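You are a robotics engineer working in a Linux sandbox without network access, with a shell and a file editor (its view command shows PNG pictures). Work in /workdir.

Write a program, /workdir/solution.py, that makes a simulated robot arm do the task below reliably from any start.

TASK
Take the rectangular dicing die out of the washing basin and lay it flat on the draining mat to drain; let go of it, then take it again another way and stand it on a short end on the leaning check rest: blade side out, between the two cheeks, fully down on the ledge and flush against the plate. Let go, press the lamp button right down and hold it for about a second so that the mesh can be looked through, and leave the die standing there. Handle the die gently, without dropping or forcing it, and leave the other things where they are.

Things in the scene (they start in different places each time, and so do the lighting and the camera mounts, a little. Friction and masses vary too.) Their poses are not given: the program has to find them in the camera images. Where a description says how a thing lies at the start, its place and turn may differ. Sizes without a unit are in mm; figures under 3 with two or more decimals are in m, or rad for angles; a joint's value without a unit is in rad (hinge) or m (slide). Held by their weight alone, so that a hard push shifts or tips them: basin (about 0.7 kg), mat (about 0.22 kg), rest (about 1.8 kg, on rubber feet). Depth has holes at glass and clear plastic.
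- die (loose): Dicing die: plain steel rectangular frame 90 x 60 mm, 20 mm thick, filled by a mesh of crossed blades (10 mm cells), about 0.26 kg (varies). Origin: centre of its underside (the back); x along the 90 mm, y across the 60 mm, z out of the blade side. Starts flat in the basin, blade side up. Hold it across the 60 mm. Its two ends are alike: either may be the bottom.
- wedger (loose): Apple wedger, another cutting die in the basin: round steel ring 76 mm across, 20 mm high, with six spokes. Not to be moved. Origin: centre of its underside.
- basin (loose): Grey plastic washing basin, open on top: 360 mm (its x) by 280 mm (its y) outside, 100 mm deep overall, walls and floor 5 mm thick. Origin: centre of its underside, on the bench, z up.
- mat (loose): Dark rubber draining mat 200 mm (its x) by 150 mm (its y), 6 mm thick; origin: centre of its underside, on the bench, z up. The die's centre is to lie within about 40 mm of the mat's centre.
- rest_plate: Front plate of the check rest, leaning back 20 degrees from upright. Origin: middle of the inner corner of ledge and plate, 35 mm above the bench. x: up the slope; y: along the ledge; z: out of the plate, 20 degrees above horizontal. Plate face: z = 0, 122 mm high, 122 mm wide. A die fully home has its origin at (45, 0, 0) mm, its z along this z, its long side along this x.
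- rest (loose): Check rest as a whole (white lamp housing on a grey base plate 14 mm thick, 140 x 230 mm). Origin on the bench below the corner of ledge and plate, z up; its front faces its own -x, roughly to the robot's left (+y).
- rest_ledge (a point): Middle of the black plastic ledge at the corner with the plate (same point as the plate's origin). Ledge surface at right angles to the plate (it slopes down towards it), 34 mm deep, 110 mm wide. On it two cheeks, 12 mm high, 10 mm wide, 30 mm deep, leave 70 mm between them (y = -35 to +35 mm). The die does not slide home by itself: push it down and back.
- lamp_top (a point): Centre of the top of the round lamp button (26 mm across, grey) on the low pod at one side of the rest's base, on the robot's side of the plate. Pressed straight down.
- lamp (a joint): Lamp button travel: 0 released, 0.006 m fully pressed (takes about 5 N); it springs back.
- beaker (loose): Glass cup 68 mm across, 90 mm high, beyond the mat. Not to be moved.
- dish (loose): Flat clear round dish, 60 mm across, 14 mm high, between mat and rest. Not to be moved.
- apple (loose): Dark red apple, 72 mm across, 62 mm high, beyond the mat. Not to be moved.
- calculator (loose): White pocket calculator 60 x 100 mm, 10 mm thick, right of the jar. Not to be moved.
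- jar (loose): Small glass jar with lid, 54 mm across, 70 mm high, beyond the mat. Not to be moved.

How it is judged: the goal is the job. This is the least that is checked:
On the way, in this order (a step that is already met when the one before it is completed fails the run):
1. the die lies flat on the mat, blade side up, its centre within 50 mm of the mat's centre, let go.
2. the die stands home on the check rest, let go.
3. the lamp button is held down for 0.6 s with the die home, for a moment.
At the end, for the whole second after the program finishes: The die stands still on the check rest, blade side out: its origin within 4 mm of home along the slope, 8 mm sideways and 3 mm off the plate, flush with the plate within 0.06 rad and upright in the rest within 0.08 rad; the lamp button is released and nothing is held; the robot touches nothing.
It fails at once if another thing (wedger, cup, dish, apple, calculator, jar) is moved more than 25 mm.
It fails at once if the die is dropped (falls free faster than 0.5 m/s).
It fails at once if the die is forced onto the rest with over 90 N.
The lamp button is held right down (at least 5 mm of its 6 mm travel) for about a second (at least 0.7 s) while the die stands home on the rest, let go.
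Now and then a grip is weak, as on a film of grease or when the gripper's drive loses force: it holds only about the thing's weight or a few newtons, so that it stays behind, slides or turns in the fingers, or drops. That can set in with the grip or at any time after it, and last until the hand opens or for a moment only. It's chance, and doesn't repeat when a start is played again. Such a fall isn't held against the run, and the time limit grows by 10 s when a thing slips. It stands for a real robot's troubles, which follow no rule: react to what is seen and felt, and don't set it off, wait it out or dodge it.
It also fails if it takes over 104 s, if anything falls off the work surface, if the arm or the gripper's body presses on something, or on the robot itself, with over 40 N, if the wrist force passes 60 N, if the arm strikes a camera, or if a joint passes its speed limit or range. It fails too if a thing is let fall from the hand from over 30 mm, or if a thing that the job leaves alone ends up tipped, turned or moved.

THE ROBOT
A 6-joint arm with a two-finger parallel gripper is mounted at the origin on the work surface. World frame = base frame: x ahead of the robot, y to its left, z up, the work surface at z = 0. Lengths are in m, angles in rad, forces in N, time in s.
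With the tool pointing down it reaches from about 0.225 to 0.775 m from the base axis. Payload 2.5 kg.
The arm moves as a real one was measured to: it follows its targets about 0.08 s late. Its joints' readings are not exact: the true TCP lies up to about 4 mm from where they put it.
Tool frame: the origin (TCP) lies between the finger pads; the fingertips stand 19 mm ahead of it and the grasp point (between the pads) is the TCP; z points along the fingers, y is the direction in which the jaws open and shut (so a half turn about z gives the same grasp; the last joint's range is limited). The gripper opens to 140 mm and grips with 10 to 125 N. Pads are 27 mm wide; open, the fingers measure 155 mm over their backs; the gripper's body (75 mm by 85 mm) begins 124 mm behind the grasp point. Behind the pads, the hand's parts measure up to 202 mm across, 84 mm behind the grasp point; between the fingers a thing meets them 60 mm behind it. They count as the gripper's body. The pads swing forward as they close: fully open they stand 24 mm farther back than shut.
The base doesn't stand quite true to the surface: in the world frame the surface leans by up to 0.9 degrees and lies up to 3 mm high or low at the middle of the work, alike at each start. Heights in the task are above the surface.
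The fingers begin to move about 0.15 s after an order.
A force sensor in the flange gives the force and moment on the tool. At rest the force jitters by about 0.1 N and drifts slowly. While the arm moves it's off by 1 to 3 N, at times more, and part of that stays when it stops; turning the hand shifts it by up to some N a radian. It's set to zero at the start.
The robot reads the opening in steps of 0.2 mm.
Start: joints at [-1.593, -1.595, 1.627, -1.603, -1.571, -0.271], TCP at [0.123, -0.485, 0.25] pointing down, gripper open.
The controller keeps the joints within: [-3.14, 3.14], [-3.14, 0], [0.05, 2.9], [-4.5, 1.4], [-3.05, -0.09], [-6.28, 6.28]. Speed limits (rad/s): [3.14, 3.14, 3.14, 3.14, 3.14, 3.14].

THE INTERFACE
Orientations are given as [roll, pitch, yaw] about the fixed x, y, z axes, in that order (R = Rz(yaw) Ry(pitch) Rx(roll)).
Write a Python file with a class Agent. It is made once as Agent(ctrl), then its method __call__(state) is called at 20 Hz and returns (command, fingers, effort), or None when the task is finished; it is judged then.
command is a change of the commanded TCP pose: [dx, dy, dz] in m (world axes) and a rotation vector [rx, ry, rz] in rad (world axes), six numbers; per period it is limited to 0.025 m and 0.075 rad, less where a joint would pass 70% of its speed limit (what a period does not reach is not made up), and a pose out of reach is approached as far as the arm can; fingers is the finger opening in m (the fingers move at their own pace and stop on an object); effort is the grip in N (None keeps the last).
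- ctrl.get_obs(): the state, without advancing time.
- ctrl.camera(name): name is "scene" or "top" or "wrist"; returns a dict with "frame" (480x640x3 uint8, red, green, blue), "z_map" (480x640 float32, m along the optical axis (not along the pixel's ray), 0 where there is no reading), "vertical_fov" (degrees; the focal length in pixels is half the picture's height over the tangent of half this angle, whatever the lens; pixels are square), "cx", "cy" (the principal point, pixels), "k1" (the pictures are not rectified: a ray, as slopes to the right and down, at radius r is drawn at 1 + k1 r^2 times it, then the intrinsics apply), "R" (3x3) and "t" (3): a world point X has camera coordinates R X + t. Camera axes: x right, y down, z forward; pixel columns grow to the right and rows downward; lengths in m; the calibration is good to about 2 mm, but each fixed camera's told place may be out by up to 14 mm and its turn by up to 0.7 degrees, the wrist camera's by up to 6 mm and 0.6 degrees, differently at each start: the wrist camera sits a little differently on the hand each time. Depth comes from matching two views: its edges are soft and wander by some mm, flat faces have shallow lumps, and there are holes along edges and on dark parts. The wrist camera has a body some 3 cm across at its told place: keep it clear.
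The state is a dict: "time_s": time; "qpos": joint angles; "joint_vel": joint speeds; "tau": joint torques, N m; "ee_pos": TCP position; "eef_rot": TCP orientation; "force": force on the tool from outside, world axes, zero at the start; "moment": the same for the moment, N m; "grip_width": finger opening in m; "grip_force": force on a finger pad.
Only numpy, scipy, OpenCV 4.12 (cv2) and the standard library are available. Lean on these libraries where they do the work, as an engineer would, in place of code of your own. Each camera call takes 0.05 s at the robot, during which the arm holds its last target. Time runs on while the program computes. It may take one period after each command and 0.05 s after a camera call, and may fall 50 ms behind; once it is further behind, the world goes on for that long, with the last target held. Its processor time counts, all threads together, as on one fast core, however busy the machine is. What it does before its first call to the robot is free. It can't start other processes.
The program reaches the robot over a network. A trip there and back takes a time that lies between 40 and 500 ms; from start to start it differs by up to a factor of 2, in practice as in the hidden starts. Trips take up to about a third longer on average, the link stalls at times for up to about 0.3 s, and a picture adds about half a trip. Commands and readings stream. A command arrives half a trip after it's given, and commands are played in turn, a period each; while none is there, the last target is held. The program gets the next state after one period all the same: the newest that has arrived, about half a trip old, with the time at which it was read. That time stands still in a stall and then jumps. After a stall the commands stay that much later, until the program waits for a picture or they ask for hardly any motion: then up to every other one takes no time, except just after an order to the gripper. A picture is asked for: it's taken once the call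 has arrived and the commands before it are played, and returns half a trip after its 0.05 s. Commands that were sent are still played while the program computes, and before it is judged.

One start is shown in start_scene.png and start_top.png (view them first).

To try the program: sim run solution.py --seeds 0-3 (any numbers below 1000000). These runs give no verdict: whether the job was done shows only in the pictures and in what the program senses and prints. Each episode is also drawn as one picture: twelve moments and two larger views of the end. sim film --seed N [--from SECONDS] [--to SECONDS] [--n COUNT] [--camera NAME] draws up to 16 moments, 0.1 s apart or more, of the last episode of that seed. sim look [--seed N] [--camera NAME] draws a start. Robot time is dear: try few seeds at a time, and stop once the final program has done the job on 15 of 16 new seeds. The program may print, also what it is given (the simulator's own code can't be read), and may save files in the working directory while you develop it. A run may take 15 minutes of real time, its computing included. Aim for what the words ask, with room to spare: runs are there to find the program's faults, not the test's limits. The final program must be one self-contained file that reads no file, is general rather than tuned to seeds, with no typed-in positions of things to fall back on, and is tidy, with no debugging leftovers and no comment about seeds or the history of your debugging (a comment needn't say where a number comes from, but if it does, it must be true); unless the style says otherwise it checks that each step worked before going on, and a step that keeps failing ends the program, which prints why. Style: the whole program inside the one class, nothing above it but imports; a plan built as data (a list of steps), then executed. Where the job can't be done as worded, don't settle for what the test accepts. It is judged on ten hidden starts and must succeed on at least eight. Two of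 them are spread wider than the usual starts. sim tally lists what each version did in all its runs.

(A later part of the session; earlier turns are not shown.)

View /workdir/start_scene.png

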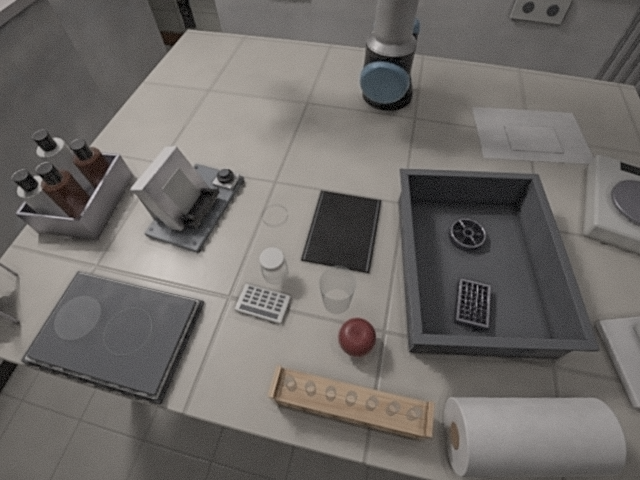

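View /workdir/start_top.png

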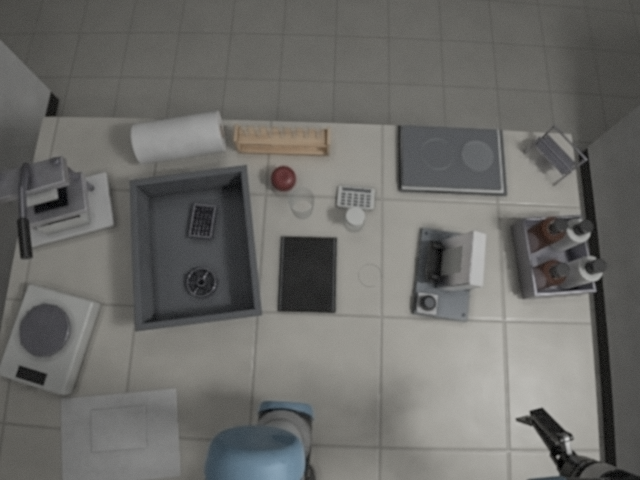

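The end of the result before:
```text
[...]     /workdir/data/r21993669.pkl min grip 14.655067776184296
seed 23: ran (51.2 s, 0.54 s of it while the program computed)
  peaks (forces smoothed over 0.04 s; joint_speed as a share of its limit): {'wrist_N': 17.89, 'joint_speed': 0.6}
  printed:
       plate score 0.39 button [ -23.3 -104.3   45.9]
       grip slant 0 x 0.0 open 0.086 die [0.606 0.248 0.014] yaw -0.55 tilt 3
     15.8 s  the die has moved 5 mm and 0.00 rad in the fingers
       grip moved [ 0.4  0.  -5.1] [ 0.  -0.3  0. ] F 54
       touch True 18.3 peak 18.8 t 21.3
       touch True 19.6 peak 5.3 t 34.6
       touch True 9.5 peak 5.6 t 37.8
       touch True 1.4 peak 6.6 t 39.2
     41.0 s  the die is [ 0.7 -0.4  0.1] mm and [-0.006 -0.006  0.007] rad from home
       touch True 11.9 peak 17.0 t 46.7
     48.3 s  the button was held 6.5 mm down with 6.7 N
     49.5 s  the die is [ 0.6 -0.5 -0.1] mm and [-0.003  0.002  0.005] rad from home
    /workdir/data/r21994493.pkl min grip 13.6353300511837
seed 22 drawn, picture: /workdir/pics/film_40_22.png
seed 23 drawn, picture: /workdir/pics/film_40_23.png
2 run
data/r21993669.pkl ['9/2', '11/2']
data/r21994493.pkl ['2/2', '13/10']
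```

```bash
cd /workdir; python3 - <<'E'
import pickle
log,p=pickle.load(open('data/r21994493.pkl','rb'))
i=[l[3] for l in log].index(True)
for st,t,o,h in log[i-6:i+24]+log[i+24:i+75:3]: print(round(st['time_s'],2),h,round(st['grip_force'],1),round(st['grip_width'],4),st['force'].round(1),st['ee_pos'].round(4))
E
```

```text
12.54 False 15.3 0.0593 [-2.6  4.6  2.4] [0.6081 0.2489 0.0179]
12.58 False 15.3 0.0593 [-2.8  4.5  2.3] [0.6081 0.2489 0.0179]
12.62 False 15.3 0.0593 [-2.6  4.4  2.3] [0.6081 0.2489 0.0179]
12.68 False 15.3 0.0593 [-2.6  4.3  2.3] [0.6081 0.2489 0.0179]
12.72 False 15.3 0.0593 [-2.7  4.4  2.5] [0.6081 0.2489 0.0179]
12.78 False 15.3 0.0593 [-2.7  4.3  2.3] [0.6081 0.2489 0.0179]
12.78 True 15.3 0.0593 [-2.7  4.3  2.3] [0.6081 0.2489 0.0179]
12.78 True 15.3 0.0593 [-2.7  4.3  2.3] [0.6081 0.2489 0.0179]
12.78 True 15.3 0.0593 [-2.7  4.3  2.3] [0.6081 0.2489 0.0179]
12.78 True 15.3 0.0593 [-2.7  4.3  2.3] [0.6081 0.2489 0.0179]
13.04 True 15.3 0.0593 [-2.7  4.4 -1.9] [0.6078 0.2487 0.018 ]
13.07 True 15.3 0.0593 [-2.6  4.2 -1.7] [0.6078 0.2487 0.018 ]
13.13 True 15.4 0.0593 [-3.   4.4 -2.3] [0.6077 0.2487 0.0182]
13.19 True 54.4 0.0575 [-2.8  4.6 -2.2] [0.6077 0.2487 0.019 ]
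13.23 True 54.4 0.0575 [-2.4  4.  -2.7] [0.6077 0.2487 0.0198]
13.28 True 54.4 0.0575 [-2.5  3.1 -3.5] [0.6075 0.2487 0.0222]
13.34 True 54.4 0.0575 [-2.9  3.7 -2.4] [0.6074 0.2486 0.0282]
13.39 True 54.4 0.0575 [-3.5  3.8 -4.3] [0.6074 0.2486 0.0362]
13.43 True 54.4 0.0575 [-3.6  4.7 -4.1] [0.6075 0.2487 0.0445]
13.48 True 54.4 0.0575 [-3.2  4.  -3.6] [0.6076 0.2487 0.0559]
13.53 True 54.4 0.0575 [-2.   3.7 -3.2] [0.6077 0.2487 0.0684]
13.58 True 54.4 0.0575 [-2.   3.6 -3.4] [0.6078 0.2487 0.0816]
13.62 True 54.4 0.0575 [-2.8  3.1 -4.4] [0.6079 0.2488 0.0927]
13.66 True 54.4 0.0575 [-2.9  3.6 -3.1] [0.608  0.2488 0.1015]
13.73 True 54.4 0.0575 [-2.2  4.5 -2.5] [0.608  0.2486 0.1199]
13.78 True 54.4 0.0575 [-3.   4.3 -1.5] [0.6075 0.2478 0.1306]
13.83 True 54.4 0.0575 [-2.   5.9 -1.7] [0.6063 0.2455 0.1394]
13.88 True 54.4 0.0575 [-2.2  3.4 -0.4] [0.6046 0.2425 0.145 ]
13.94 True 54.3 0.0575 [-2.   4.9 -0.6] [0.6007 0.2354 0.1499]
13.98 True 29.5 0.0587 [-2.1  5.5 -0.8] [0.5975 0.2297 0.1508]
14.03 True 21.1 0.0591 [-3.3  5.4 -1.6] [0.593  0.2218 0.1509]
14.17 True 54.2 0.0573 [-3.9  6.4 -1.7] [0.5783 0.1955 0.1508]
14.32 True 54.3 0.0573 [-5.1  5.4 -3. ] [0.5583 0.1592 0.1509]
14.48 True 54.3 0.0573 [-6.1  5.2 -4.3] [0.5333 0.1141 0.151 ]
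14.63 True 54.3 0.0573 [-9.   4.9 -2.3] [0.5104 0.0729 0.151 ]
14.78 True 54.3 0.0573 [-8.1  4.3 -3.3] [0.489  0.0342 0.151 ]
14.93 True 54.3 0.0573 [-9.9  3.5 -1.7] [0.4707 0.0014 0.151 ]
15.09 True 54.3 0.0573 [-11.3   3.4  -0.5] [ 0.4569 -0.0235  0.1504]
15.22 True 54.3 0.0573 [-11.    2.7  -0.4] [ 0.4516 -0.0338  0.1398]
15.38 True 54.3 0.0573 [-11.8   3.   -1.4] [ 0.4503 -0.0357  0.1065]
15.53 True 54.3 0.0573 [-10.2   4.1  -2. ] [ 0.45   -0.0355  0.075 ]
15.68 True 54.3 0.0573 [-11.6   3.9  -4.3] [ 0.4496 -0.0354  0.0531]
15.82 True 54.3 0.0573 [-11.    3.3  -2.5] [ 0.4499 -0.0355  0.0508]
16.27 True 54.3 0.0573 [-10.9   2.7  -2.6] [ 0.45   -0.0355  0.0509]
16.42 True 54.3 0.0573 [-11.1   3.2  -1.7] [ 0.4501 -0.0356  0.0486]
16.56 True 54.3 0.0573 [-10.2   3.1  -2.7] [ 0.4497 -0.0356  0.0442]
16.73 True 54.3 0.0573 [-10.4   3.2  -2.6] [ 0.4498 -0.0357  0.044 ]
```

```bash
cd /workdir; sed -n '275,535p' solution.py; python3 -m pyflakes solution.py 2>&1 | head -3; awk 'length>122{print NR}' solution.py
```

```bash
cd /workdir; sim run solution.py --seeds 100-107 | grep -v ": done"
```

```text
        return self.plate @ self.frame((above, 0, ahead)) @ self.home_on_plate

    def rest_viewpoint(self):
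        return self.raised(self.home(0.03, 0.05) @ self.make_grip(self.SLANT), 0.04)

    def slant(self):
        return np.arctan2(self.grip[0, 2], -self.grip[2, 2])

    def held_aslant(self):
        """Is the die held so that it can be stood on an end, the fingers clear of what it stands on?"""
        return self.holding and np.radians(25) < self.slant() < np.radians(65) and self.grip[0, 3] < 0.008

    def grip_options(self):
        """Reachable (die pose, grip, span, opening) choices, those that best suit the next step first.

        The grip across the length comes last: it is for a die that has fallen alongside a wall."""
        wanted = self.TURN_SLANT if self.upside_down else self.SLANT if self.drained else 0.0
        ways = [(self.WIDTH, slant) for slant in np.radians((0, 20, 35, 45))] + [(self.LENGTH, 0.0)]
        options = []
        for die, (span, slant), along, play in itertools.product(
                (self.die, self.die @ self.half_turn), ways, (0, -0.015, 0.015), (self.PLAY, self.TIGHT_PLAY)):
            grip = self.make_grip(slant, along, span)
            tool = die @ grip
            elbow = self.joints(np.array([tool, self.raised(tool, 0.16)]))[:, 2]
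            if tool[2, 2] < -np.cos(0.9) and np.all((0.3 < elbow) & (elbow < 2.75)):
                cost = abs(slant - wanted) + 0.05 * abs(self.yaw(tool) - 0.7) + 3 * abs(along) - 5 * play
                options.append(((span, cost), (die, grip, span, span + play)))
        return [option for _, option in sorted(options, key=lambda ranked: ranked[0])]

    def choose_grip(self):
        """The first grip that leaves the hand some room, or else the roomiest."""
        x, y, z = self.local(self.die, self.surroundings).T
        itself = self.box(x, y, 0.102, 0.072) & (abs(z) < 0.03)
        support = self.box(x, y, 0.16, 0.13) & (z < 0.008 - self.THICK)
        others = self.surroundings[(np.hypot(x, y) < 0.3) & ~itself & ~support]
        best, most = None, -0.004
        for die, grip, span, opening in self.grip_options():
            if span == self.LENGTH and most > 0 and best[2] == self.WIDTH:
                break
            room = self.clearance(others, die @ grip, opening)
            if room > most:
                best, most = (die, grip, span, opening), room
            if room > 0.005:
                break
        self.require(best is not None, "no room for the hand around the die")
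        self.die, grip, self.span, self.opening = best
        if self.span == self.LENGTH:
            self.report("no room across the die's width: taking it by its ends as far as the mat")
        return grip

    def hand_gaps(self, points, tool, opening):
        """Each point's distance from the hand's outline (pads, links, body), negative inside it."""
        x, y, z = self.local(tool, points).T
        half = opening / 2
        across = np.interp(-z, (0.035, 0.045, 0.084, 0.124), (half + 0.008, half + 0.033, 0.063 + 0.28 * opening, 0.063))
        through = np.interp(-z, (0.035, 0.06, 0.11, 0.124), (0.014, 0.02, 0.02, 0.045))
        return np.max([abs(y) - across, abs(x) - through, z - self.TIP], axis=0)

    def clearance(self, points, tool, opening):
        """Least gap between the hand and the points; a few stray ones do not count."""
        return np.partition(np.r_[self.hand_gaps(points, tool, opening), np.ones(6)], 5)[5]

    def without_hand(self, points):
        return points[(self.hand_gaps(points, self.tool(), self.opening) > 0.02) & (points[:, 2] < 0.17)]

    def refit_die(self, view):
        die, score = self.fit_die(view, self.die, {0: (0.012, 0.002), 1: (0.008, 0.002), 2: (0.009, 0.003),
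                                                   4: (0.07, 0.07), 5: (0.07, 0.07)})
        self.require(score > 0.4, f"the die is not where it should be (fit {score:.2f})")
        if die[:3, 2] @ self.mat[:3, 2] > np.cos(0.05):     # lying flat: the bench gives its tilt best
            die = self.axes(die[:3, 3], die[:3, 0], self.mat[:3, 2])
        self.die, self.last_place = die, die[:3, 3]

    def measure_grip(self, view):
        """See how the die sits in the fingers: it can slide along the pads and turn between them."""
        tool = self.measured_tool()
        die, score = self.fit_die(view, tool @ np.linalg.inv(self.grip),
                                  {0: (0.036, 0.003), 2: (0.021, 0.003), 4: (1.0, 0.08)})
        self.require(score > 0.4, f"the die is not seen in the fingers (fit {score:.2f})")
        held = np.linalg.inv(die) @ tool
        slant = np.arctan2(held[0, 2], -held[2, 2])
        grip = self.frame((held[0, 3], 0, held[2, 3]), (0, -slant, 0)) @ self.frame(rotvec=(np.pi, 0, 0))
        slid, turned = np.linalg.norm(grip[:3, 3] - self.grip[:3, 3]), abs(slant - self.slant())
        if slid > 0.003 or turned > 0.05:
            self.report(f"the die has moved {1000 * slid:.0f} mm and {turned:.2f} rad in the fingers")
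        self.grip = grip

    def approach(self, grip):
        """Come down to just short of a grip and measure the die from there."""
        over = self.die @ grip @ self.frame((0, 0, -0.05))
        yield from self.move(self.raised(over, max(0.17 - over[2, 3], 0.02)), over)
        view = yield from self.look()
        self.refit_die(view)
        return view

    def take(self, grip):
        yield from self.move(self.die @ grip, speed=0.12)
        yield from self.settle()
        for opening in np.arange(self.span + 0.01, self.span - 0.006, -0.0012):     # meet the die softly
            self.opening = opening
            yield from self.wait(self.PERIOD)
        yield from self.set_fingers(self.SHUT)
        width = self.state["grip_width"]
        if abs(width - self.span) > 0.006:
            yield from self.set_fingers(max(self.span, width) + self.TIGHT_PLAY)
            raise self.StepFailed(f"the fingers closed to {1000 * width:.0f} mm")
        yield from self.move(self.raised(self.tool(), 0.002))
        self.grip, self.holding = grip, True

    def set_down(self, spot):
        """Carry the die to a spot on the mat, lower it until it is felt to rest, and let go."""
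        tool, goal = self.tool(), spot @ self.grip
        height = 0.13                                       # clears the basin's rim
        yield from self.move(self.raised(tool, max(goal[2, 3] + height - tool[2, 3], 0.03)),
                             self.raised(goal, height), self.raised(goal, 0.03))
        if self.span == self.WIDTH:
            self.measure_grip((yield from self.look()))
        yield from self.move(self.raised(spot @ self.grip, 0.018), speed=0.1)
        touched = yield from self.touch(-self.UP, 0.028, 3.0, quick=0.013)
        self.require(touched, "the die did not meet the mat")
        yield from self.release()

    def release(self):
        self.holding = False
        self.die = self.tool() @ np.linalg.inv(self.grip)
        self.last_place = self.die[:3, 3]
        yield from self.set_fingers(self.span + self.PLAY)

    # ------------------------------------------------------------------ motion

    def tool(self):
        """The commanded pose of the tool."""
        return self.pose(self.target)

    def measured_tool(self):
        return self.pose(np.r_[self.state["ee_pos"], self.state["eef_rot"]])

    def force(self):
        return np.mean([state["force"] for state in self.history][-4:], axis=0)

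    def command(self, target):
        """One period's command."""
        turn = Rotation.from_euler("xyz", target[3:]) * Rotation.from_euler("xyz", self.target[3:]).inv()
        shift, self.target = target[:3] - self.target[:3], target
        yield np.r_[shift, turn.as_rotvec()]
        if self.holding and self.state["grip_width"] < self.span - 0.01:
            self.holding, self.last_place = False, self.history[-3]["ee_pos"]
            raise self.StepFailed("the die slipped out of the fingers")

    def wait(self, seconds):
        for _ in range(round(seconds / self.PERIOD)):
            yield from self.command(self.target)

    def move(self, *poses, speed=0.4):
        """Move smoothly by way of the poses, rounding the corners; back off from a collision."""
        start = last = self.target
        legs, begin, before = [], 0.0, 0.0
        for pose in poses:
            goal = self.coordinates(pose)
            short_way = (goal[5] - last[5] + np.pi) % (2 * np.pi) - np.pi
            if abs(short_way) < 1:                          # long turns unwind the last joint
                goal[5] = last[5] + short_way
            change, last = goal - last, goal
            length = np.linalg.norm(change[:3])
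            duration = max(1.5 * length / speed, 1.2 * np.linalg.norm(change[3:]), 2 * np.sqrt(length), 0.15)
            begin += before - 0.3 * min(before, duration)
            before = duration
            legs.append((begin, duration, change))
        begins, durations, changes = map(np.array, zip(*legs))

        def sampled(periods):
            share = np.clip((np.linspace(0, begin + before, periods + 1)[:, None] - begins) / durations, 0, 1)
            return start + (3 * share ** 2 - 2 * share ** 3) @ changes

        path = sampled(int((begin + before) / self.PERIOD) + 1)
        angles = self.joints(self.pose(path))
        self.require(np.isfinite(angles).all(), "the way leads out of the arm's reach")
        steps = np.diff(path, axis=0)
        haste = max(1, abs(np.diff(np.unwrap(angles, axis=0), axis=0)).max() / (self.JOINT_SPEED * self.PERIOD),
                    np.linalg.norm(steps[:, :3], axis=1).max() / 0.023,
                    np.linalg.norm(steps[:, 3:], axis=1).max() / 0.066)
        path = sampled(int(np.ceil(haste * len(steps))))
        for tick in range(1, len(path)):
            yield from self.command(path[tick])
            if tick > 12 and np.linalg.norm(self.state["force"] - self.history[0]["force"]) > 20:
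                for target in path[tick - 12:tick][::-1]:
                    yield from self.command(target)
                raise self.StepFailed("the hand ran into something")

    def settle(self):
        """Wait until the arm stands at its target."""
        for tick in range(50):
            slack = 0.0015 if tick < 25 else 0.005          # a contact holds the arm a little off
            still = abs(self.state["joint_vel"]).max() < 0.01
            if still and np.linalg.norm(self.state["ee_pos"] - self.target[:3]) < slack:
                return
            yield from self.wait(self.PERIOD)
        self.target = self.coordinates(self.measured_tool())
        raise self.StepFailed("the arm did not reach its target")

    def look(self):
        yield from self.settle()
        return self.picture("wrist")

    def back_out(self, height):
        """Draw the empty hand back along its fingers, and up to a height."""
        if self.target[2] < height - 0.025:
            if self.opening == self.SHUT:
                yield from self.set_fingers(self.span + self.TIGHT_PLAY)
            back = self.tool() @ self.frame((0, 0, -0.04))
            yield from self.move(back, self.raised(back, max(height - back[2, 3], 0)))

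    def touch(self, direction, reach, limit, quick=0.0, preload=0.0):
        """Creep along a direction until the force against it passes a limit; returns whether it did.

        The first stretch, quick, goes at double pace. The target is kept within a short lead of
        the newest reading, so a slow or stalled link cannot drive the hand hard into the contact."""
        yield from self.settle()
        yield from self.wait(0.15)
        start, origin, free = self.target, self.state["ee_pos"], self.force()
        along, sent = np.r_[direction, 0, 0, 0], 0.0
        for _ in range(round(15 / self.PERIOD)):
            gone, push = (self.state["ee_pos"] - origin) @ direction, (free - self.state["force"]) @ direction
            if push > limit:
                yield from self.command(start + (gone + preload) * along)
                yield from self.wait(0.2)
                return True
            if gone > reach:
                break
            pace = 2 if sent < quick else 1
            lead = 0.0008 * pace + 0.00012 * max(push, 0)   # the arm gives way a little under load
            sent = max(sent, min(sent + 0.0035 * pace * self.PERIOD, gone + lead))
            yield from self.command(start + sent * along)
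        return False

    def set_fingers(self, opening):
        """Order an opening and wait until the fingers are there or stand on something."""
        self.opening = opening
        for tick in range(40):
            widths = [state["grip_width"] for state in self.history][-3:]
            halted = opening < widths[-1] and tick > 6 and np.ptp(widths) < 0.0005
            if abs(widths[-1] - opening) < 0.002 or halted and (self.state["grip_force"] > 5 or tick > 25):
                return
            yield from self.wait(self.PERIOD)

    # ------------------------------------------------------------------ geometry

    @staticmethod
    def frame(origin=(0, 0, 0), rotvec=(0, 0, 0)):
        """Pose, or stack of poses, from an origin and a rotation vector."""
        origin, rotvec = np.asarray(origin, float), np.array(rotvec, float)
        pose = np.zeros(np.broadcast_shapes(origin.shape, rotvec.shape)[:-1] + (4, 4))
        pose[..., :3, :3] = Rotation.from_rotvec(rotvec).as_matrix()
        pose[..., :3, 3] = origin
        pose[..., 3, 3] = 1
        return pose

    @staticmethod
    def axes(origin, x, z):
        """Pose with the given z axis and its x axis as near to x as can be."""
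        z = np.asarray(z) / np.linalg.norm(z)
```

```text
seed 100: ran (49.3 s, 0.08 s of it while the program computed)
  peaks (forces smoothed over 0.04 s; joint_speed as a share of its limit): {'wrist_N': 18.22, 'joint_speed': 0.57}
  printed:
     40.0 s  the die is [-0.1 -0.1 -0.3] mm and [-0.009  0.007  0.001] rad from home
     46.6 s  the button was held 5.0 mm down with 8.4 N
     47.7 s  the die is [ 0.  -0.3 -0.3] mm and [-0.007  0.005 -0.008] rad from home
seed 101: ran (48.28 s, 0.34 s of it while the program computed)
  peaks (forces smoothed over 0.04 s; joint_speed as a share of its limit): {'wrist_N': 16.51, 'joint_speed': 0.59}
  printed:
     38.9 s  the die is [ 0.2 -0.2 -0.2] mm and [ 0.001 -0.002  0.012] rad from home
     45.6 s  the button was held 6.8 mm down with 8.1 N
     46.7 s  the die is [0.  0.  0.1] mm and [0.001 0.001 0.014] rad from home
seed 102: ran (50.6 s, 0.33 s of it while the program computed)
  peaks (forces smoothed over 0.04 s; joint_speed as a share of its limit): {'wrist_N': 18.92, 'joint_speed': 0.58}
  printed:
     41.4 s  the die is [ 0.2 -0.5 -0.2] mm and [-0.009  0.003 -0.005] rad from home
     47.9 s  the button was held 5.3 mm down with 8.6 N
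     49.0 s  the die is [ 0.3 -0.5 -0.3] mm and [-0.011  0.003 -0.001] rad from home
seed 103: ran (51.92 s, 0.38 s of it while the program computed)
  peaks (forces smoothed over 0.04 s; joint_speed as a share of its limit): {'wrist_N': 20.24, 'joint_speed': 0.57}
  printed:
     41.6 s  the die is [ 0.6 -0.6 -0.7] mm and [-0.003 -0.007  0.002] rad from home
     49.1 s  the button was held 8.1 mm down with 9.1 N
     50.3 s  the die is [ 0.7 -0.4 -0.6] mm and [-0.006 -0.012  0.006] rad from home
seed 104: ran (49.05 s, 0.37 s of it while the program computed)
  peaks (forces smoothed over 0.04 s; joint_speed as a share of its limit): {'wrist_N': 16.76, 'joint_speed': 0.6}
  printed:
     39.6 s  the die is [1.  0.1 0.1] mm and [-0.008 -0.006  0.009] rad from home
     46.3 s  the button was held 5.8 mm down with 7.2 N
     47.5 s  the die is [ 0.4 -0.1 -0.1] mm and [-0.011 -0.003  0.005] rad from home
seed 105: ran (50.04 s, 0.25 s of it while the program computed)
  peaks (forces smoothed over 0.04 s; joint_speed as a share of its limit): {'wrist_N': 20.53, 'joint_speed': 0.59}
  printed:
     40.5 s  the die is [ 0.4 -0.1  0. ] mm and [-0.005 -0.004  0.004] rad from home
     47.3 s  the button was held 5.9 mm down with 6.8 N
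     48.4 s  the die is [-0.  -0.3 -0.2] mm and [-0.008 -0.013 -0.001] rad from home
seed 106: ran (53.76 s, 0.12 s of it while the program computed)
  peaks (forces smoothed over 0.04 s; joint_speed as a share of its limit): {'wrist_N': 16.72, 'joint_speed': 0.59}
  printed:
     43.7 s  the die is [ 0.5 -0.1  0.2] mm and [-0.012 -0.006  0.007] rad from home
     50.9 s  the button was held 6.7 mm down with 7.1 N
     52.1 s  the die is [ 0.3 -0.  -0.1] mm and [-0.01  -0.01   0.007] rad from home
seed 107: ran (54.23 s, 0.27 s of it while the program computed)
  peaks (forces smoothed over 0.04 s; joint_speed as a share of its limit): {'wrist_N': 20.89, 'joint_speed': 0.57}
  printed:
     44.1 s  the die is [ 0.3 -0.1  0.1] mm and [-0.003 -0.001  0.001] rad from home
     51.4 s  the button was held 6.5 mm down with 7.8 N
     52.5 s  the die is [ 0.1 -0.1 -0.1] mm and [0.001 0.001 0.009] rad from home
seed 100 drawn, picture: /workdir/pics/film_48_100.png
seed 101 drawn, picture: /workdir/pics/film_48_101.png
seed 102 drawn, picture: /workdir/pics/film_48_102.png
seed 103 drawn, picture: /workdir/pics/film_48_103.png
seed 104 drawn, picture: /workdir/pics/film_48_104.png
seed 105 drawn, picture: /workdir/pics/film_48_105.png
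seed 106 drawn, picture: /workdir/pics/film_48_106.png
seed 107 drawn, picture: /workdir/pics/film_48_107.png
8 run
```

```bash
cd /workdir; sim run solution.py --seeds 108-115 | grep -v ": done"; sim tally | tail -8
```

View /workdir/pics/film_48_103.png

```text
seed 108: ran (47.62 s, 0.24 s of it while the program computed)
  peaks (forces smoothed over 0.04 s; joint_speed as a share of its limit): {'wrist_N': 18.94, 'joint_speed': 0.55}
  printed:
     38.2 s  the die is [ 0.3 -0.4 -0.1] mm and [-0.006 -0.005  0.01 ] rad from home
     44.9 s  the button was held 6.0 mm down with 8.2 N
     46.0 s  the die is [ 0.5 -0.2 -0.1] mm and [-0.015 -0.006  0.007] rad from home
seed 109: ran (48.14 s, 0.25 s of it while the program computed)
  peaks (forces smoothed over 0.04 s; joint_speed as a share of its limit): {'wrist_N': 16.17, 'joint_speed': 0.56}
  printed:
     39.1 s  the die is [ 0.1 -0.6 -0.4] mm and [-0.017  0.015  0.012] rad from home
     45.5 s  the button was held 4.7 mm down with 7.4 N
     46.5 s  the die is [ 0.2 -0.8 -0.1] mm and [-0.011  0.003  0.005] rad from home
seed 110: ran (50.38 s, 0.26 s of it while the program computed)
  peaks (forces smoothed over 0.04 s; joint_speed as a share of its limit): {'wrist_N': 17.5, 'joint_speed': 0.55}
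  printed:
     41.0 s  the die is [0.3 0.5 0.1] mm and [-0.006  0.002 -0.003] rad from home
     47.6 s  the button was held 5.6 mm down with 7.6 N
     48.8 s  the die is [ 0.4  0.8 -0.1] mm and [-0.007 -0.005  0.01 ] rad from home
seed 111: ran (54.88 s, 0.22 s of it while the program computed)
  peaks (forces smoothed over 0.04 s; joint_speed as a share of its limit): {'wrist_N': 20.31, 'joint_speed': 0.58}
  printed:
     44.9 s  the die is [ 0.4 -0.2 -0.1] mm and [-0.009 -0.002  0.003] rad from home
     52.0 s  the button was held 5.8 mm down with 8.0 N
     53.2 s  the die is [ 0.2 -0.1 -0.2] mm and [-0.007 -0.001  0.009] rad from home
seed 112: ran (53.11 s, 0.31 s of it while the program computed)
  peaks (forces smoothed over 0.04 s; joint_speed as a share of its limit): {'wrist_N': 14.94, 'joint_speed': 0.59}
  printed:
     12.1 s  lay the die on the mat: failed, the die slipped out of the fingers
     44.1 s  the die is [ 0.3  0.1 -0.1] mm and [ 0.003  0.001 -0.003] rad from home
     50.5 s  the button was held 6.0 mm down with 8.1 N
     51.6 s  the die is [ 0.1 -0.  -0.1] mm and [ 0.001 -0.003 -0.008] rad from home
seed 113: ran (47.35 s, 0.26 s of it while the program computed)
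  peaks (forces smoothed over 0.04 s; joint_speed as a share of its limit): {'wrist_N': 15.64, 'joint_speed': 0.6}
  printed:
     15.6 s  the die has moved 7 mm and 0.01 rad in the fingers
     38.8 s  the die is [ 0.1 -0.9  0.1] mm and [-0.01  -0.001  0.012] rad from home
     44.6 s  the button was held 4.0 mm down with 7.1 N
     45.8 s  the die is [ 0.3 -0.8 -0. ] mm and [-0.014  0.002  0.014] rad from home
seed 114: ran (55.33 s, 0.29 s of it while the program computed)
  peaks (forces smoothed over 0.04 s; joint_speed as a share of its limit): {'wrist_N': 16.07, 'joint_speed': 0.52}
  printed:
     24.5 s  stand the die on the rest: failed, the die slipped out of the fingers
     45.6 s  the die is [ 0.2  1.4 -0.3] mm and [-0.014 -0.01  -0.006] rad from home
     52.6 s  the button was held 8.0 mm down with 8.1 N
     53.8 s  the die is [ 0.1  0.6 -0. ] mm and [ 0.002 -0.006 -0.003] rad from home
seed 115: ran (55.39 s, 0.29 s of it while the program computed)
  peaks (forces smoothed over 0.04 s; joint_speed as a share of its limit): {'wrist_N': 14.83, 'joint_speed': 0.51}
  printed:
     25.0 s  stand the die on the rest: failed, the die slipped out of the fingers
     46.2 s  the die is [-0.1  0.4  0.3] mm and [ 0.004 -0.001 -0.008] rad from home
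     52.6 s  the button was held 5.5 mm down with 6.2 N
     53.8 s  the die is [-0.2  0.4  0.1] mm and [ 0.006  0.006 -0.002] rad from home
seed 108 drawn, picture: /workdir/pics/film_56_108.png
seed 109 drawn, picture: /workdir/pics/film_56_109.png
seed 110 drawn, picture: /workdir/pics/film_56_110.png
seed 111 drawn, picture: /workdir/pics/film_56_111.png
seed 112 drawn, picture: /workdir/pics/film_56_112.png
seed 113 drawn, picture: /workdir/pics/film_56_113.png
seed 114 drawn, picture: /workdir/pics/film_56_114.png
seed 115 drawn, picture: /workdir/pics/film_56_115.png
8 run
version 6, dev.py: 1 runs, on seeds 12; peak wrist force 60 N, highest fall 0 mm, largest shift of a thing to be left alone 0 mm
version 7, dev.py: 2 runs, on seeds 12-13; peak wrist force 64 N, highest fall 0 mm, largest shift of a thing to be left alone 252 mm
version 8, dev.py: 4 runs, on seeds 14-17; peak wrist force 26 N, highest fall 97 mm, largest shift of a thing to be left alone 4 mm
version 9, dev.py: 4 runs, on seeds 18-21; peak wrist force 22 N, highest fall 80 mm, largest shift of a thing to be left alone 3 mm
version 10, dev.py: 2 runs, on seeds 20-21; peak wrist force 26 N, highest fall 98 mm, largest shift of a thing to be left alone 3 mm
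version 11, dev.py: 4 runs, on seeds 22-25; peak wrist force 29 N, highest fall 0 mm, largest shift of a thing to be left alone 1 mm
version 12, dev.py: 2 runs, on seeds 22-23; peak wrist force 18 N, highest fall 0 mm, largest shift of a thing to be left alone 1 mm
version 13, solution.py as it stands: 16 runs, on seeds 100-115; peak wrist force 21 N, highest fall 0 mm, largest shift of a thing to be left alone 1 mm
```

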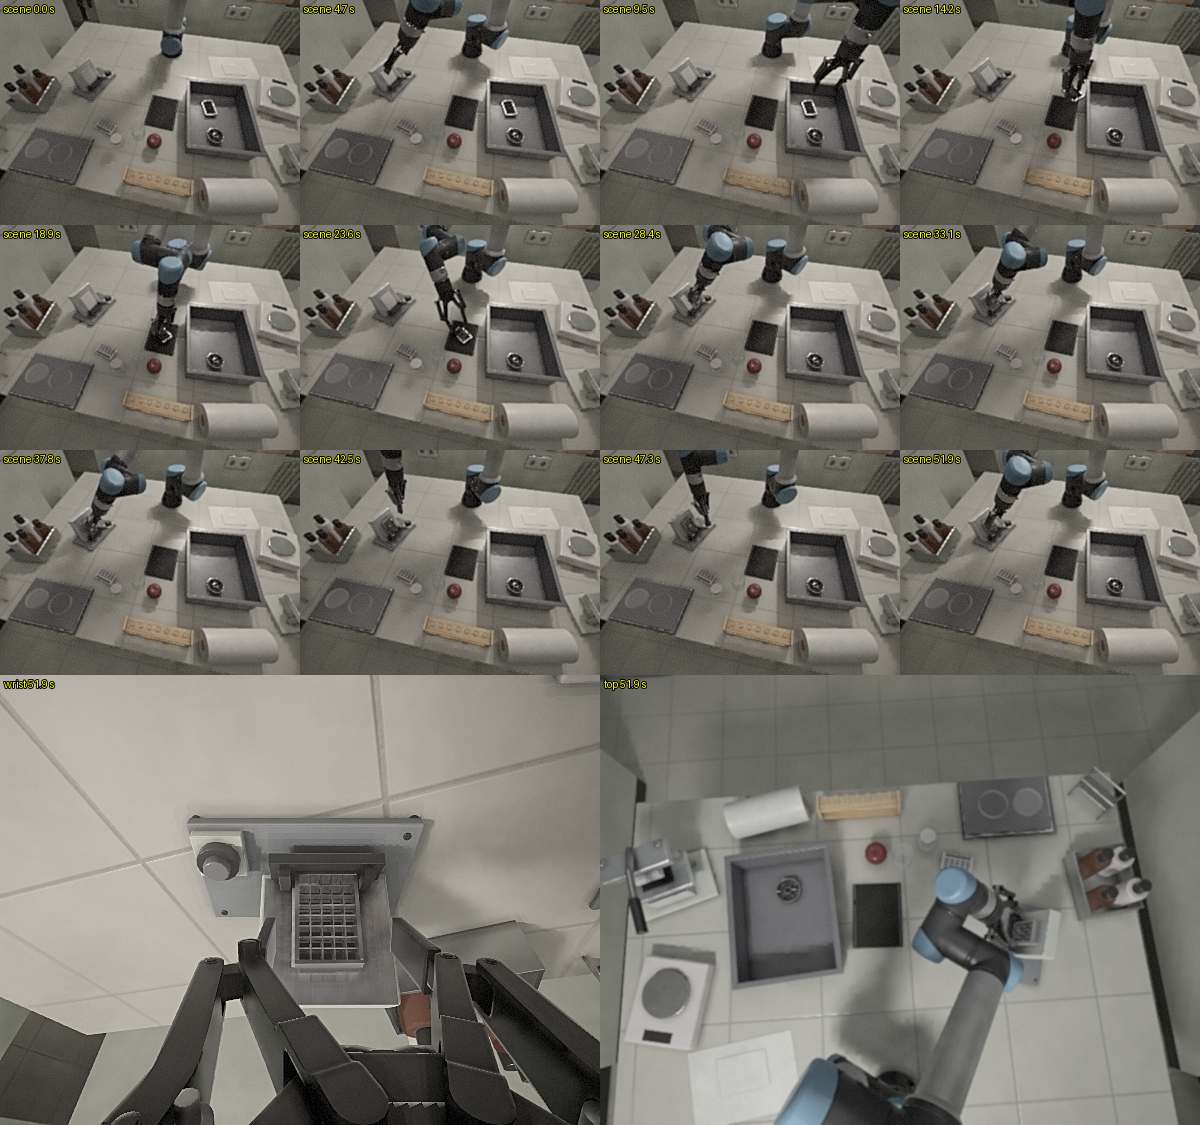

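```bash
cd /workdir; sim film --seed 114 --from 23.3 --to 24.8 --n 16 --camera wrist; sim film --seed 113 --from 41 --to 44.4 --n 12 --camera wrist; sim tally | head -6; cat > t8.py <<'E'
import pickle,numpy as np,glob
for f in sorted(glob.glob('data/r*.pkl'))[2:]:
    log,p=pickle.load(open(f,'rb')); L=[l for l in log if l[2]==0]
    if not L: continue
    z=np.array([l[0]['ee_pos'][2] for l in L]); F=np.array([l[0]['force'][2] for l in L]); k=z.argmin()
    i=np.argmax(z<z[k]+.009); f0=np.median(F[i:i+6]); seg=np.arange(i,k); on=[j for j in seg if (F[j:j+4]-f0).min()>.8][0]
    held=(z<z[on]-.005).sum()*.05
    print(f[-10:],'travel %.1f mm, held %.2f s, hold depth %.1f'%((z[on]-z[k])*1e3,held,(z[on]-z[k+12])*1e3))
E
python3 t8.py
```

View /workdir/pics/part_8_114.png

View /workdir/pics/part_9_113.png

```text
picture: /workdir/pics/part_8_114.png
picture: /workdir/pics/part_9_113.png
versions 1-1: 8 runs
version 2, probe1.py: 1 runs, on seeds 0; peak wrist force 2 N, highest fall 0 mm, largest shift of a thing to be left alone 0 mm
version 3, dev.py: 2 runs, on seeds 0-1; peak wrist force 26 N, highest fall 0 mm, largest shift of a thing to be left alone 0 mm
version 4, dev.py: 6 runs, on seeds 2-7; peak wrist force 23 N, highest fall 0 mm, largest shift of a thing to be left alone 0 mm
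version 5, dev.py: 4 runs, on seeds 8-11; peak wrist force 63 N, highest fall 100 mm, largest shift of a thing to be left alone 26 mm
version 6, dev.py: 1 runs, on seeds 12; peak wrist force 60 N, highest fall 0 mm, largest shift of a thing to be left alone 0 mm
799112.pkl travel 6.4 mm, held 1.85 s, hold depth 6.1
799492.pkl travel 6.4 mm, held 1.85 s, hold depth 6.1
799503.pkl travel 6.3 mm, held 1.95 s, hold depth 6.1
799775.pkl travel 5.9 mm, held 1.75 s, hold depth 5.6
807542.pkl travel 6.4 mm, held 1.90 s, hold depth 6.1
807926.pkl travel 6.5 mm, held 1.90 s, hold depth 6.1
821680.pkl travel 6.3 mm, held 1.85 s, hold depth 6.0
823650.pkl travel 6.4 mm, held 1.85 s, hold depth 6.1
824195.pkl travel 6.3 mm, held 1.85 s, hold depth 6.0
883202.pkl travel 6.4 mm, held 1.90 s, hold depth 6.1
910984.pkl travel 6.2 mm, held 1.85 s, hold depth 6.0
912113.pkl travel 6.4 mm, held 1.90 s, hold depth 6.1
913608.pkl travel 6.4 mm, held 1.95 s, hold depth 6.0
942645.pkl travel 6.5 mm, held 1.90 s, hold depth 6.1
945580.pkl travel 6.4 mm, held 1.95 s, hold depth 6.1
963415.pkl travel 6.4 mm, held 1.85 s, hold depth 6.1
973316.pkl travel 6.5 mm, held 1.90 s, hold depth 6.2
983755.pkl travel 6.1 mm, held 1.80 s, hold depth 5.8
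983814.pkl travel 6.0 mm, held 1.75 s, hold depth 5.8
984116.pkl travel 6.2 mm, held 1.90 s, hold depth 6.0
984179.pkl travel 6.2 mm, held 1.85 s, hold depth 5.9
993669.pkl travel 6.4 mm, held 1.85 s, hold depth 6.1
994493.pkl travel 6.4 mm, held 1.90 s, hold depth 6.1
```

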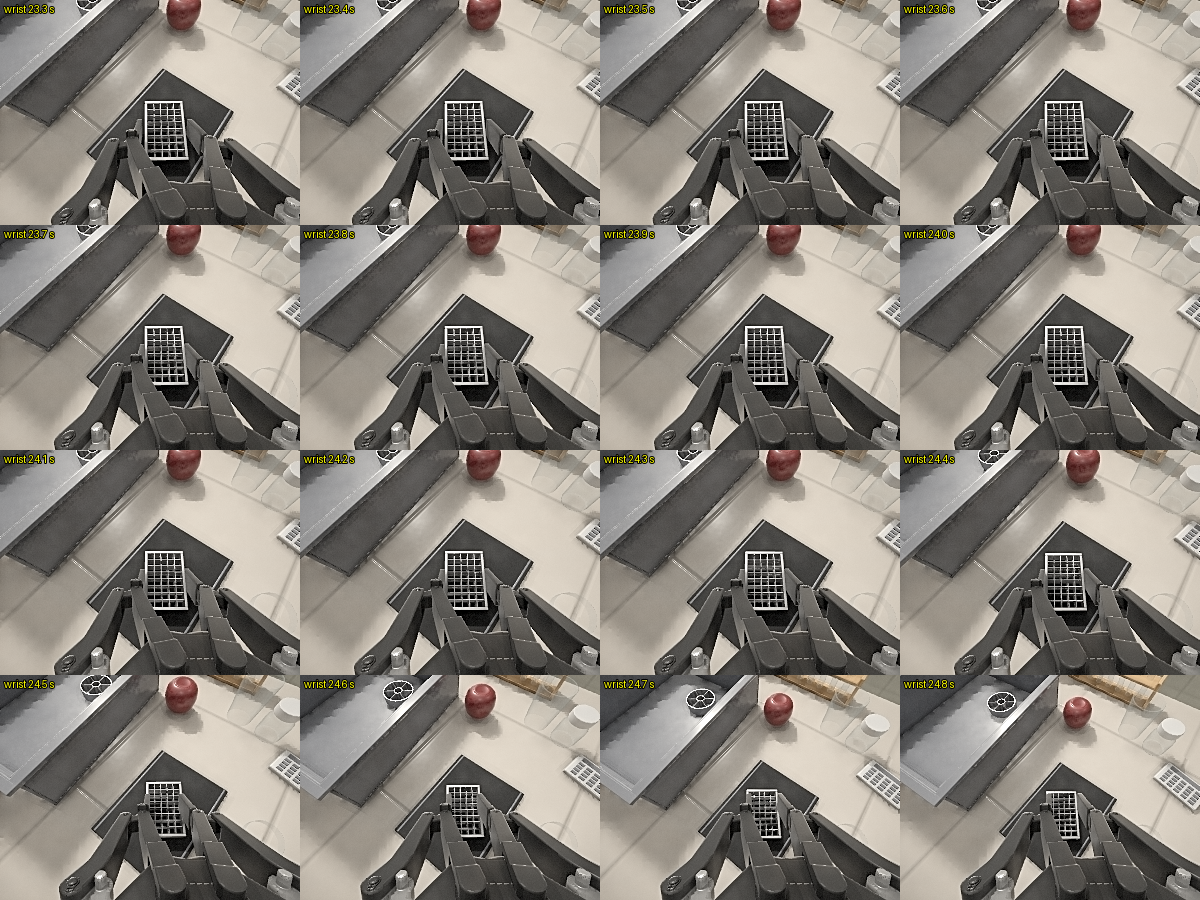

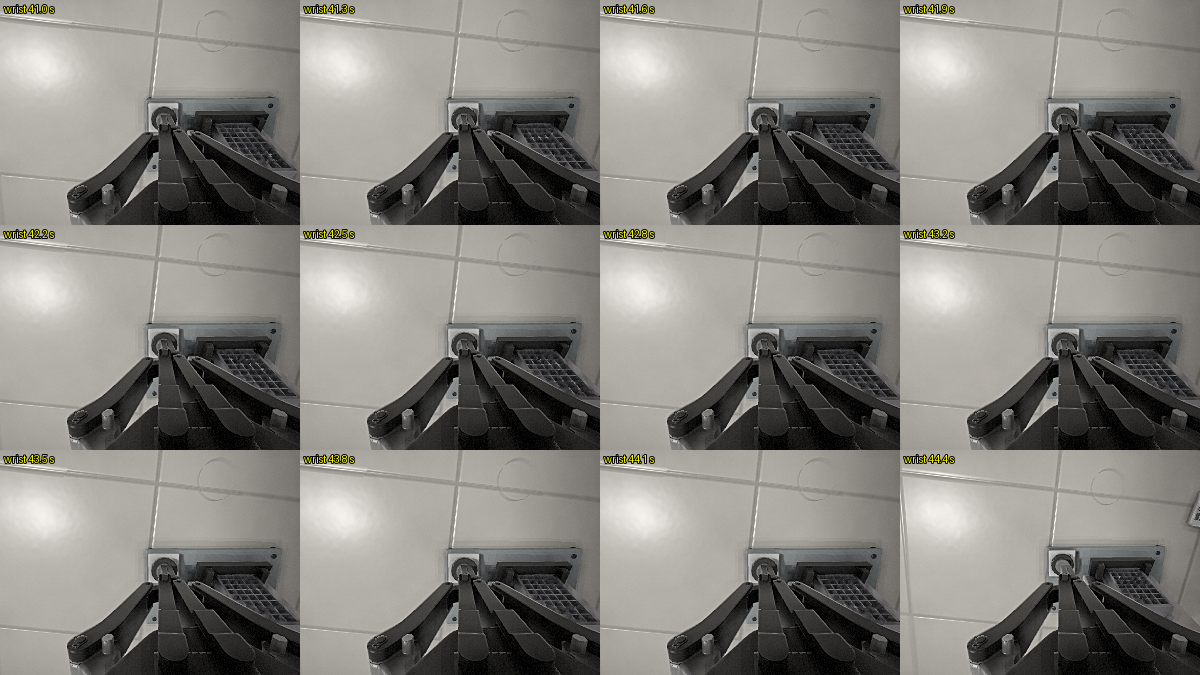

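```bash
cd /workdir; python3 - <<'E'
import cv2,numpy as np
r=[]
for s in (8,9,10,11):
    im=cv2.imread('pics/film_21_%d.png'%s); r.append(np.hstack([cv2.resize(im[:225,:300],None,fx=3,fy=3,interpolation=cv2.INTER_CUBIC)[100:550],cv2.resize(im[450:675,900:],None,fx=3,fy=3,interpolation=cv2.INTER_CUBIC)[100:550]]))
cv2.imwrite('pics/a.png',np.vstack(r))
E
sim film --seed 8 --from 23.7 --to 31.2 --n 16 --camera wrist
```

View /workdir/pics/a.png

View /workdir/pics/part_10_8.png

```text
picture: /workdir/pics/part_10_8.png
```

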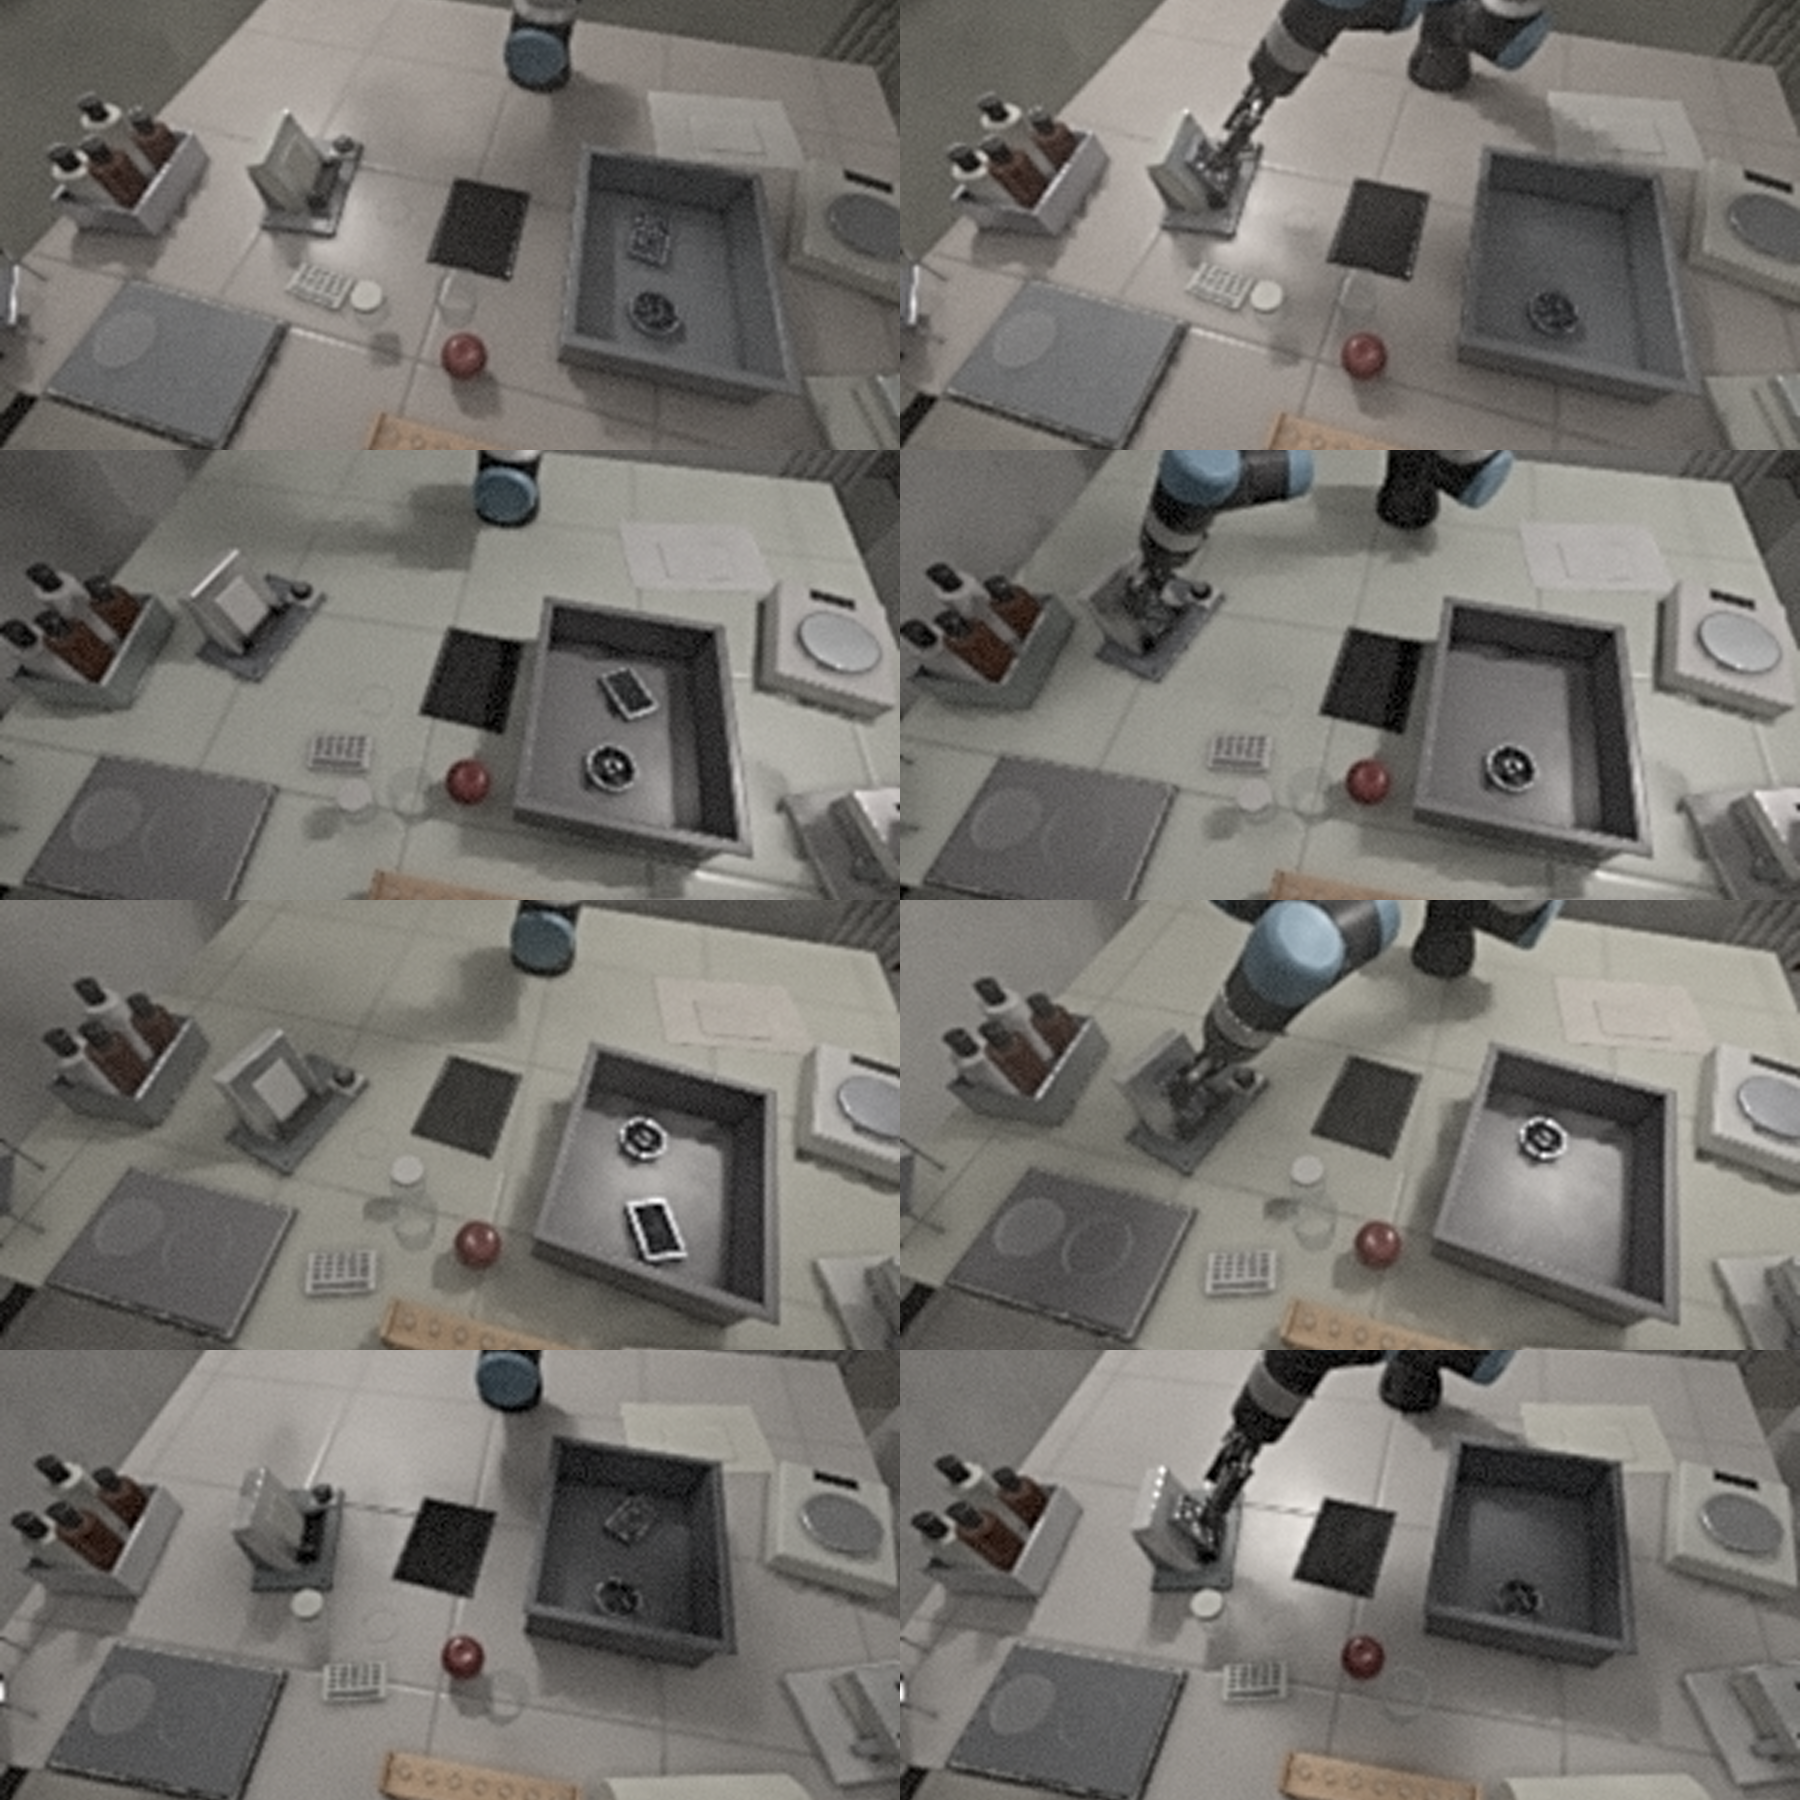

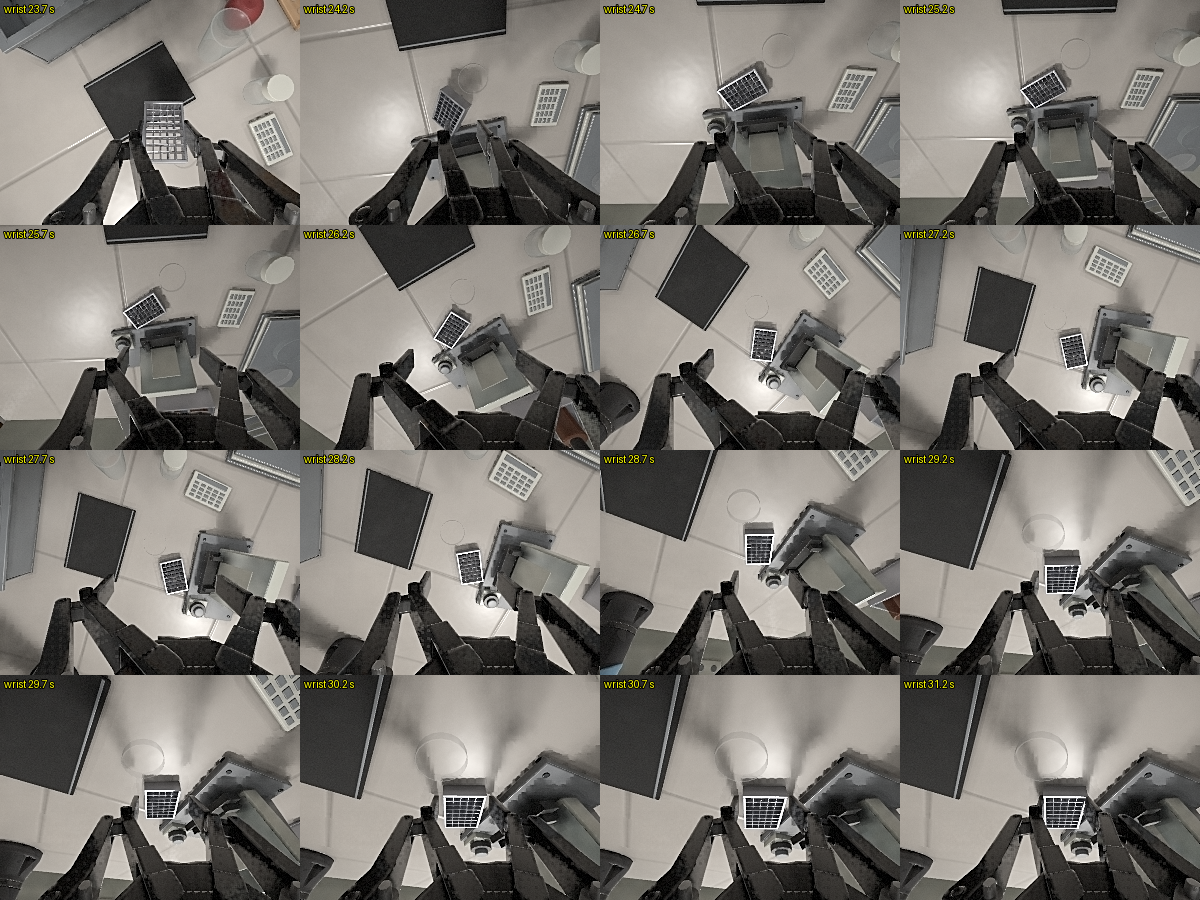

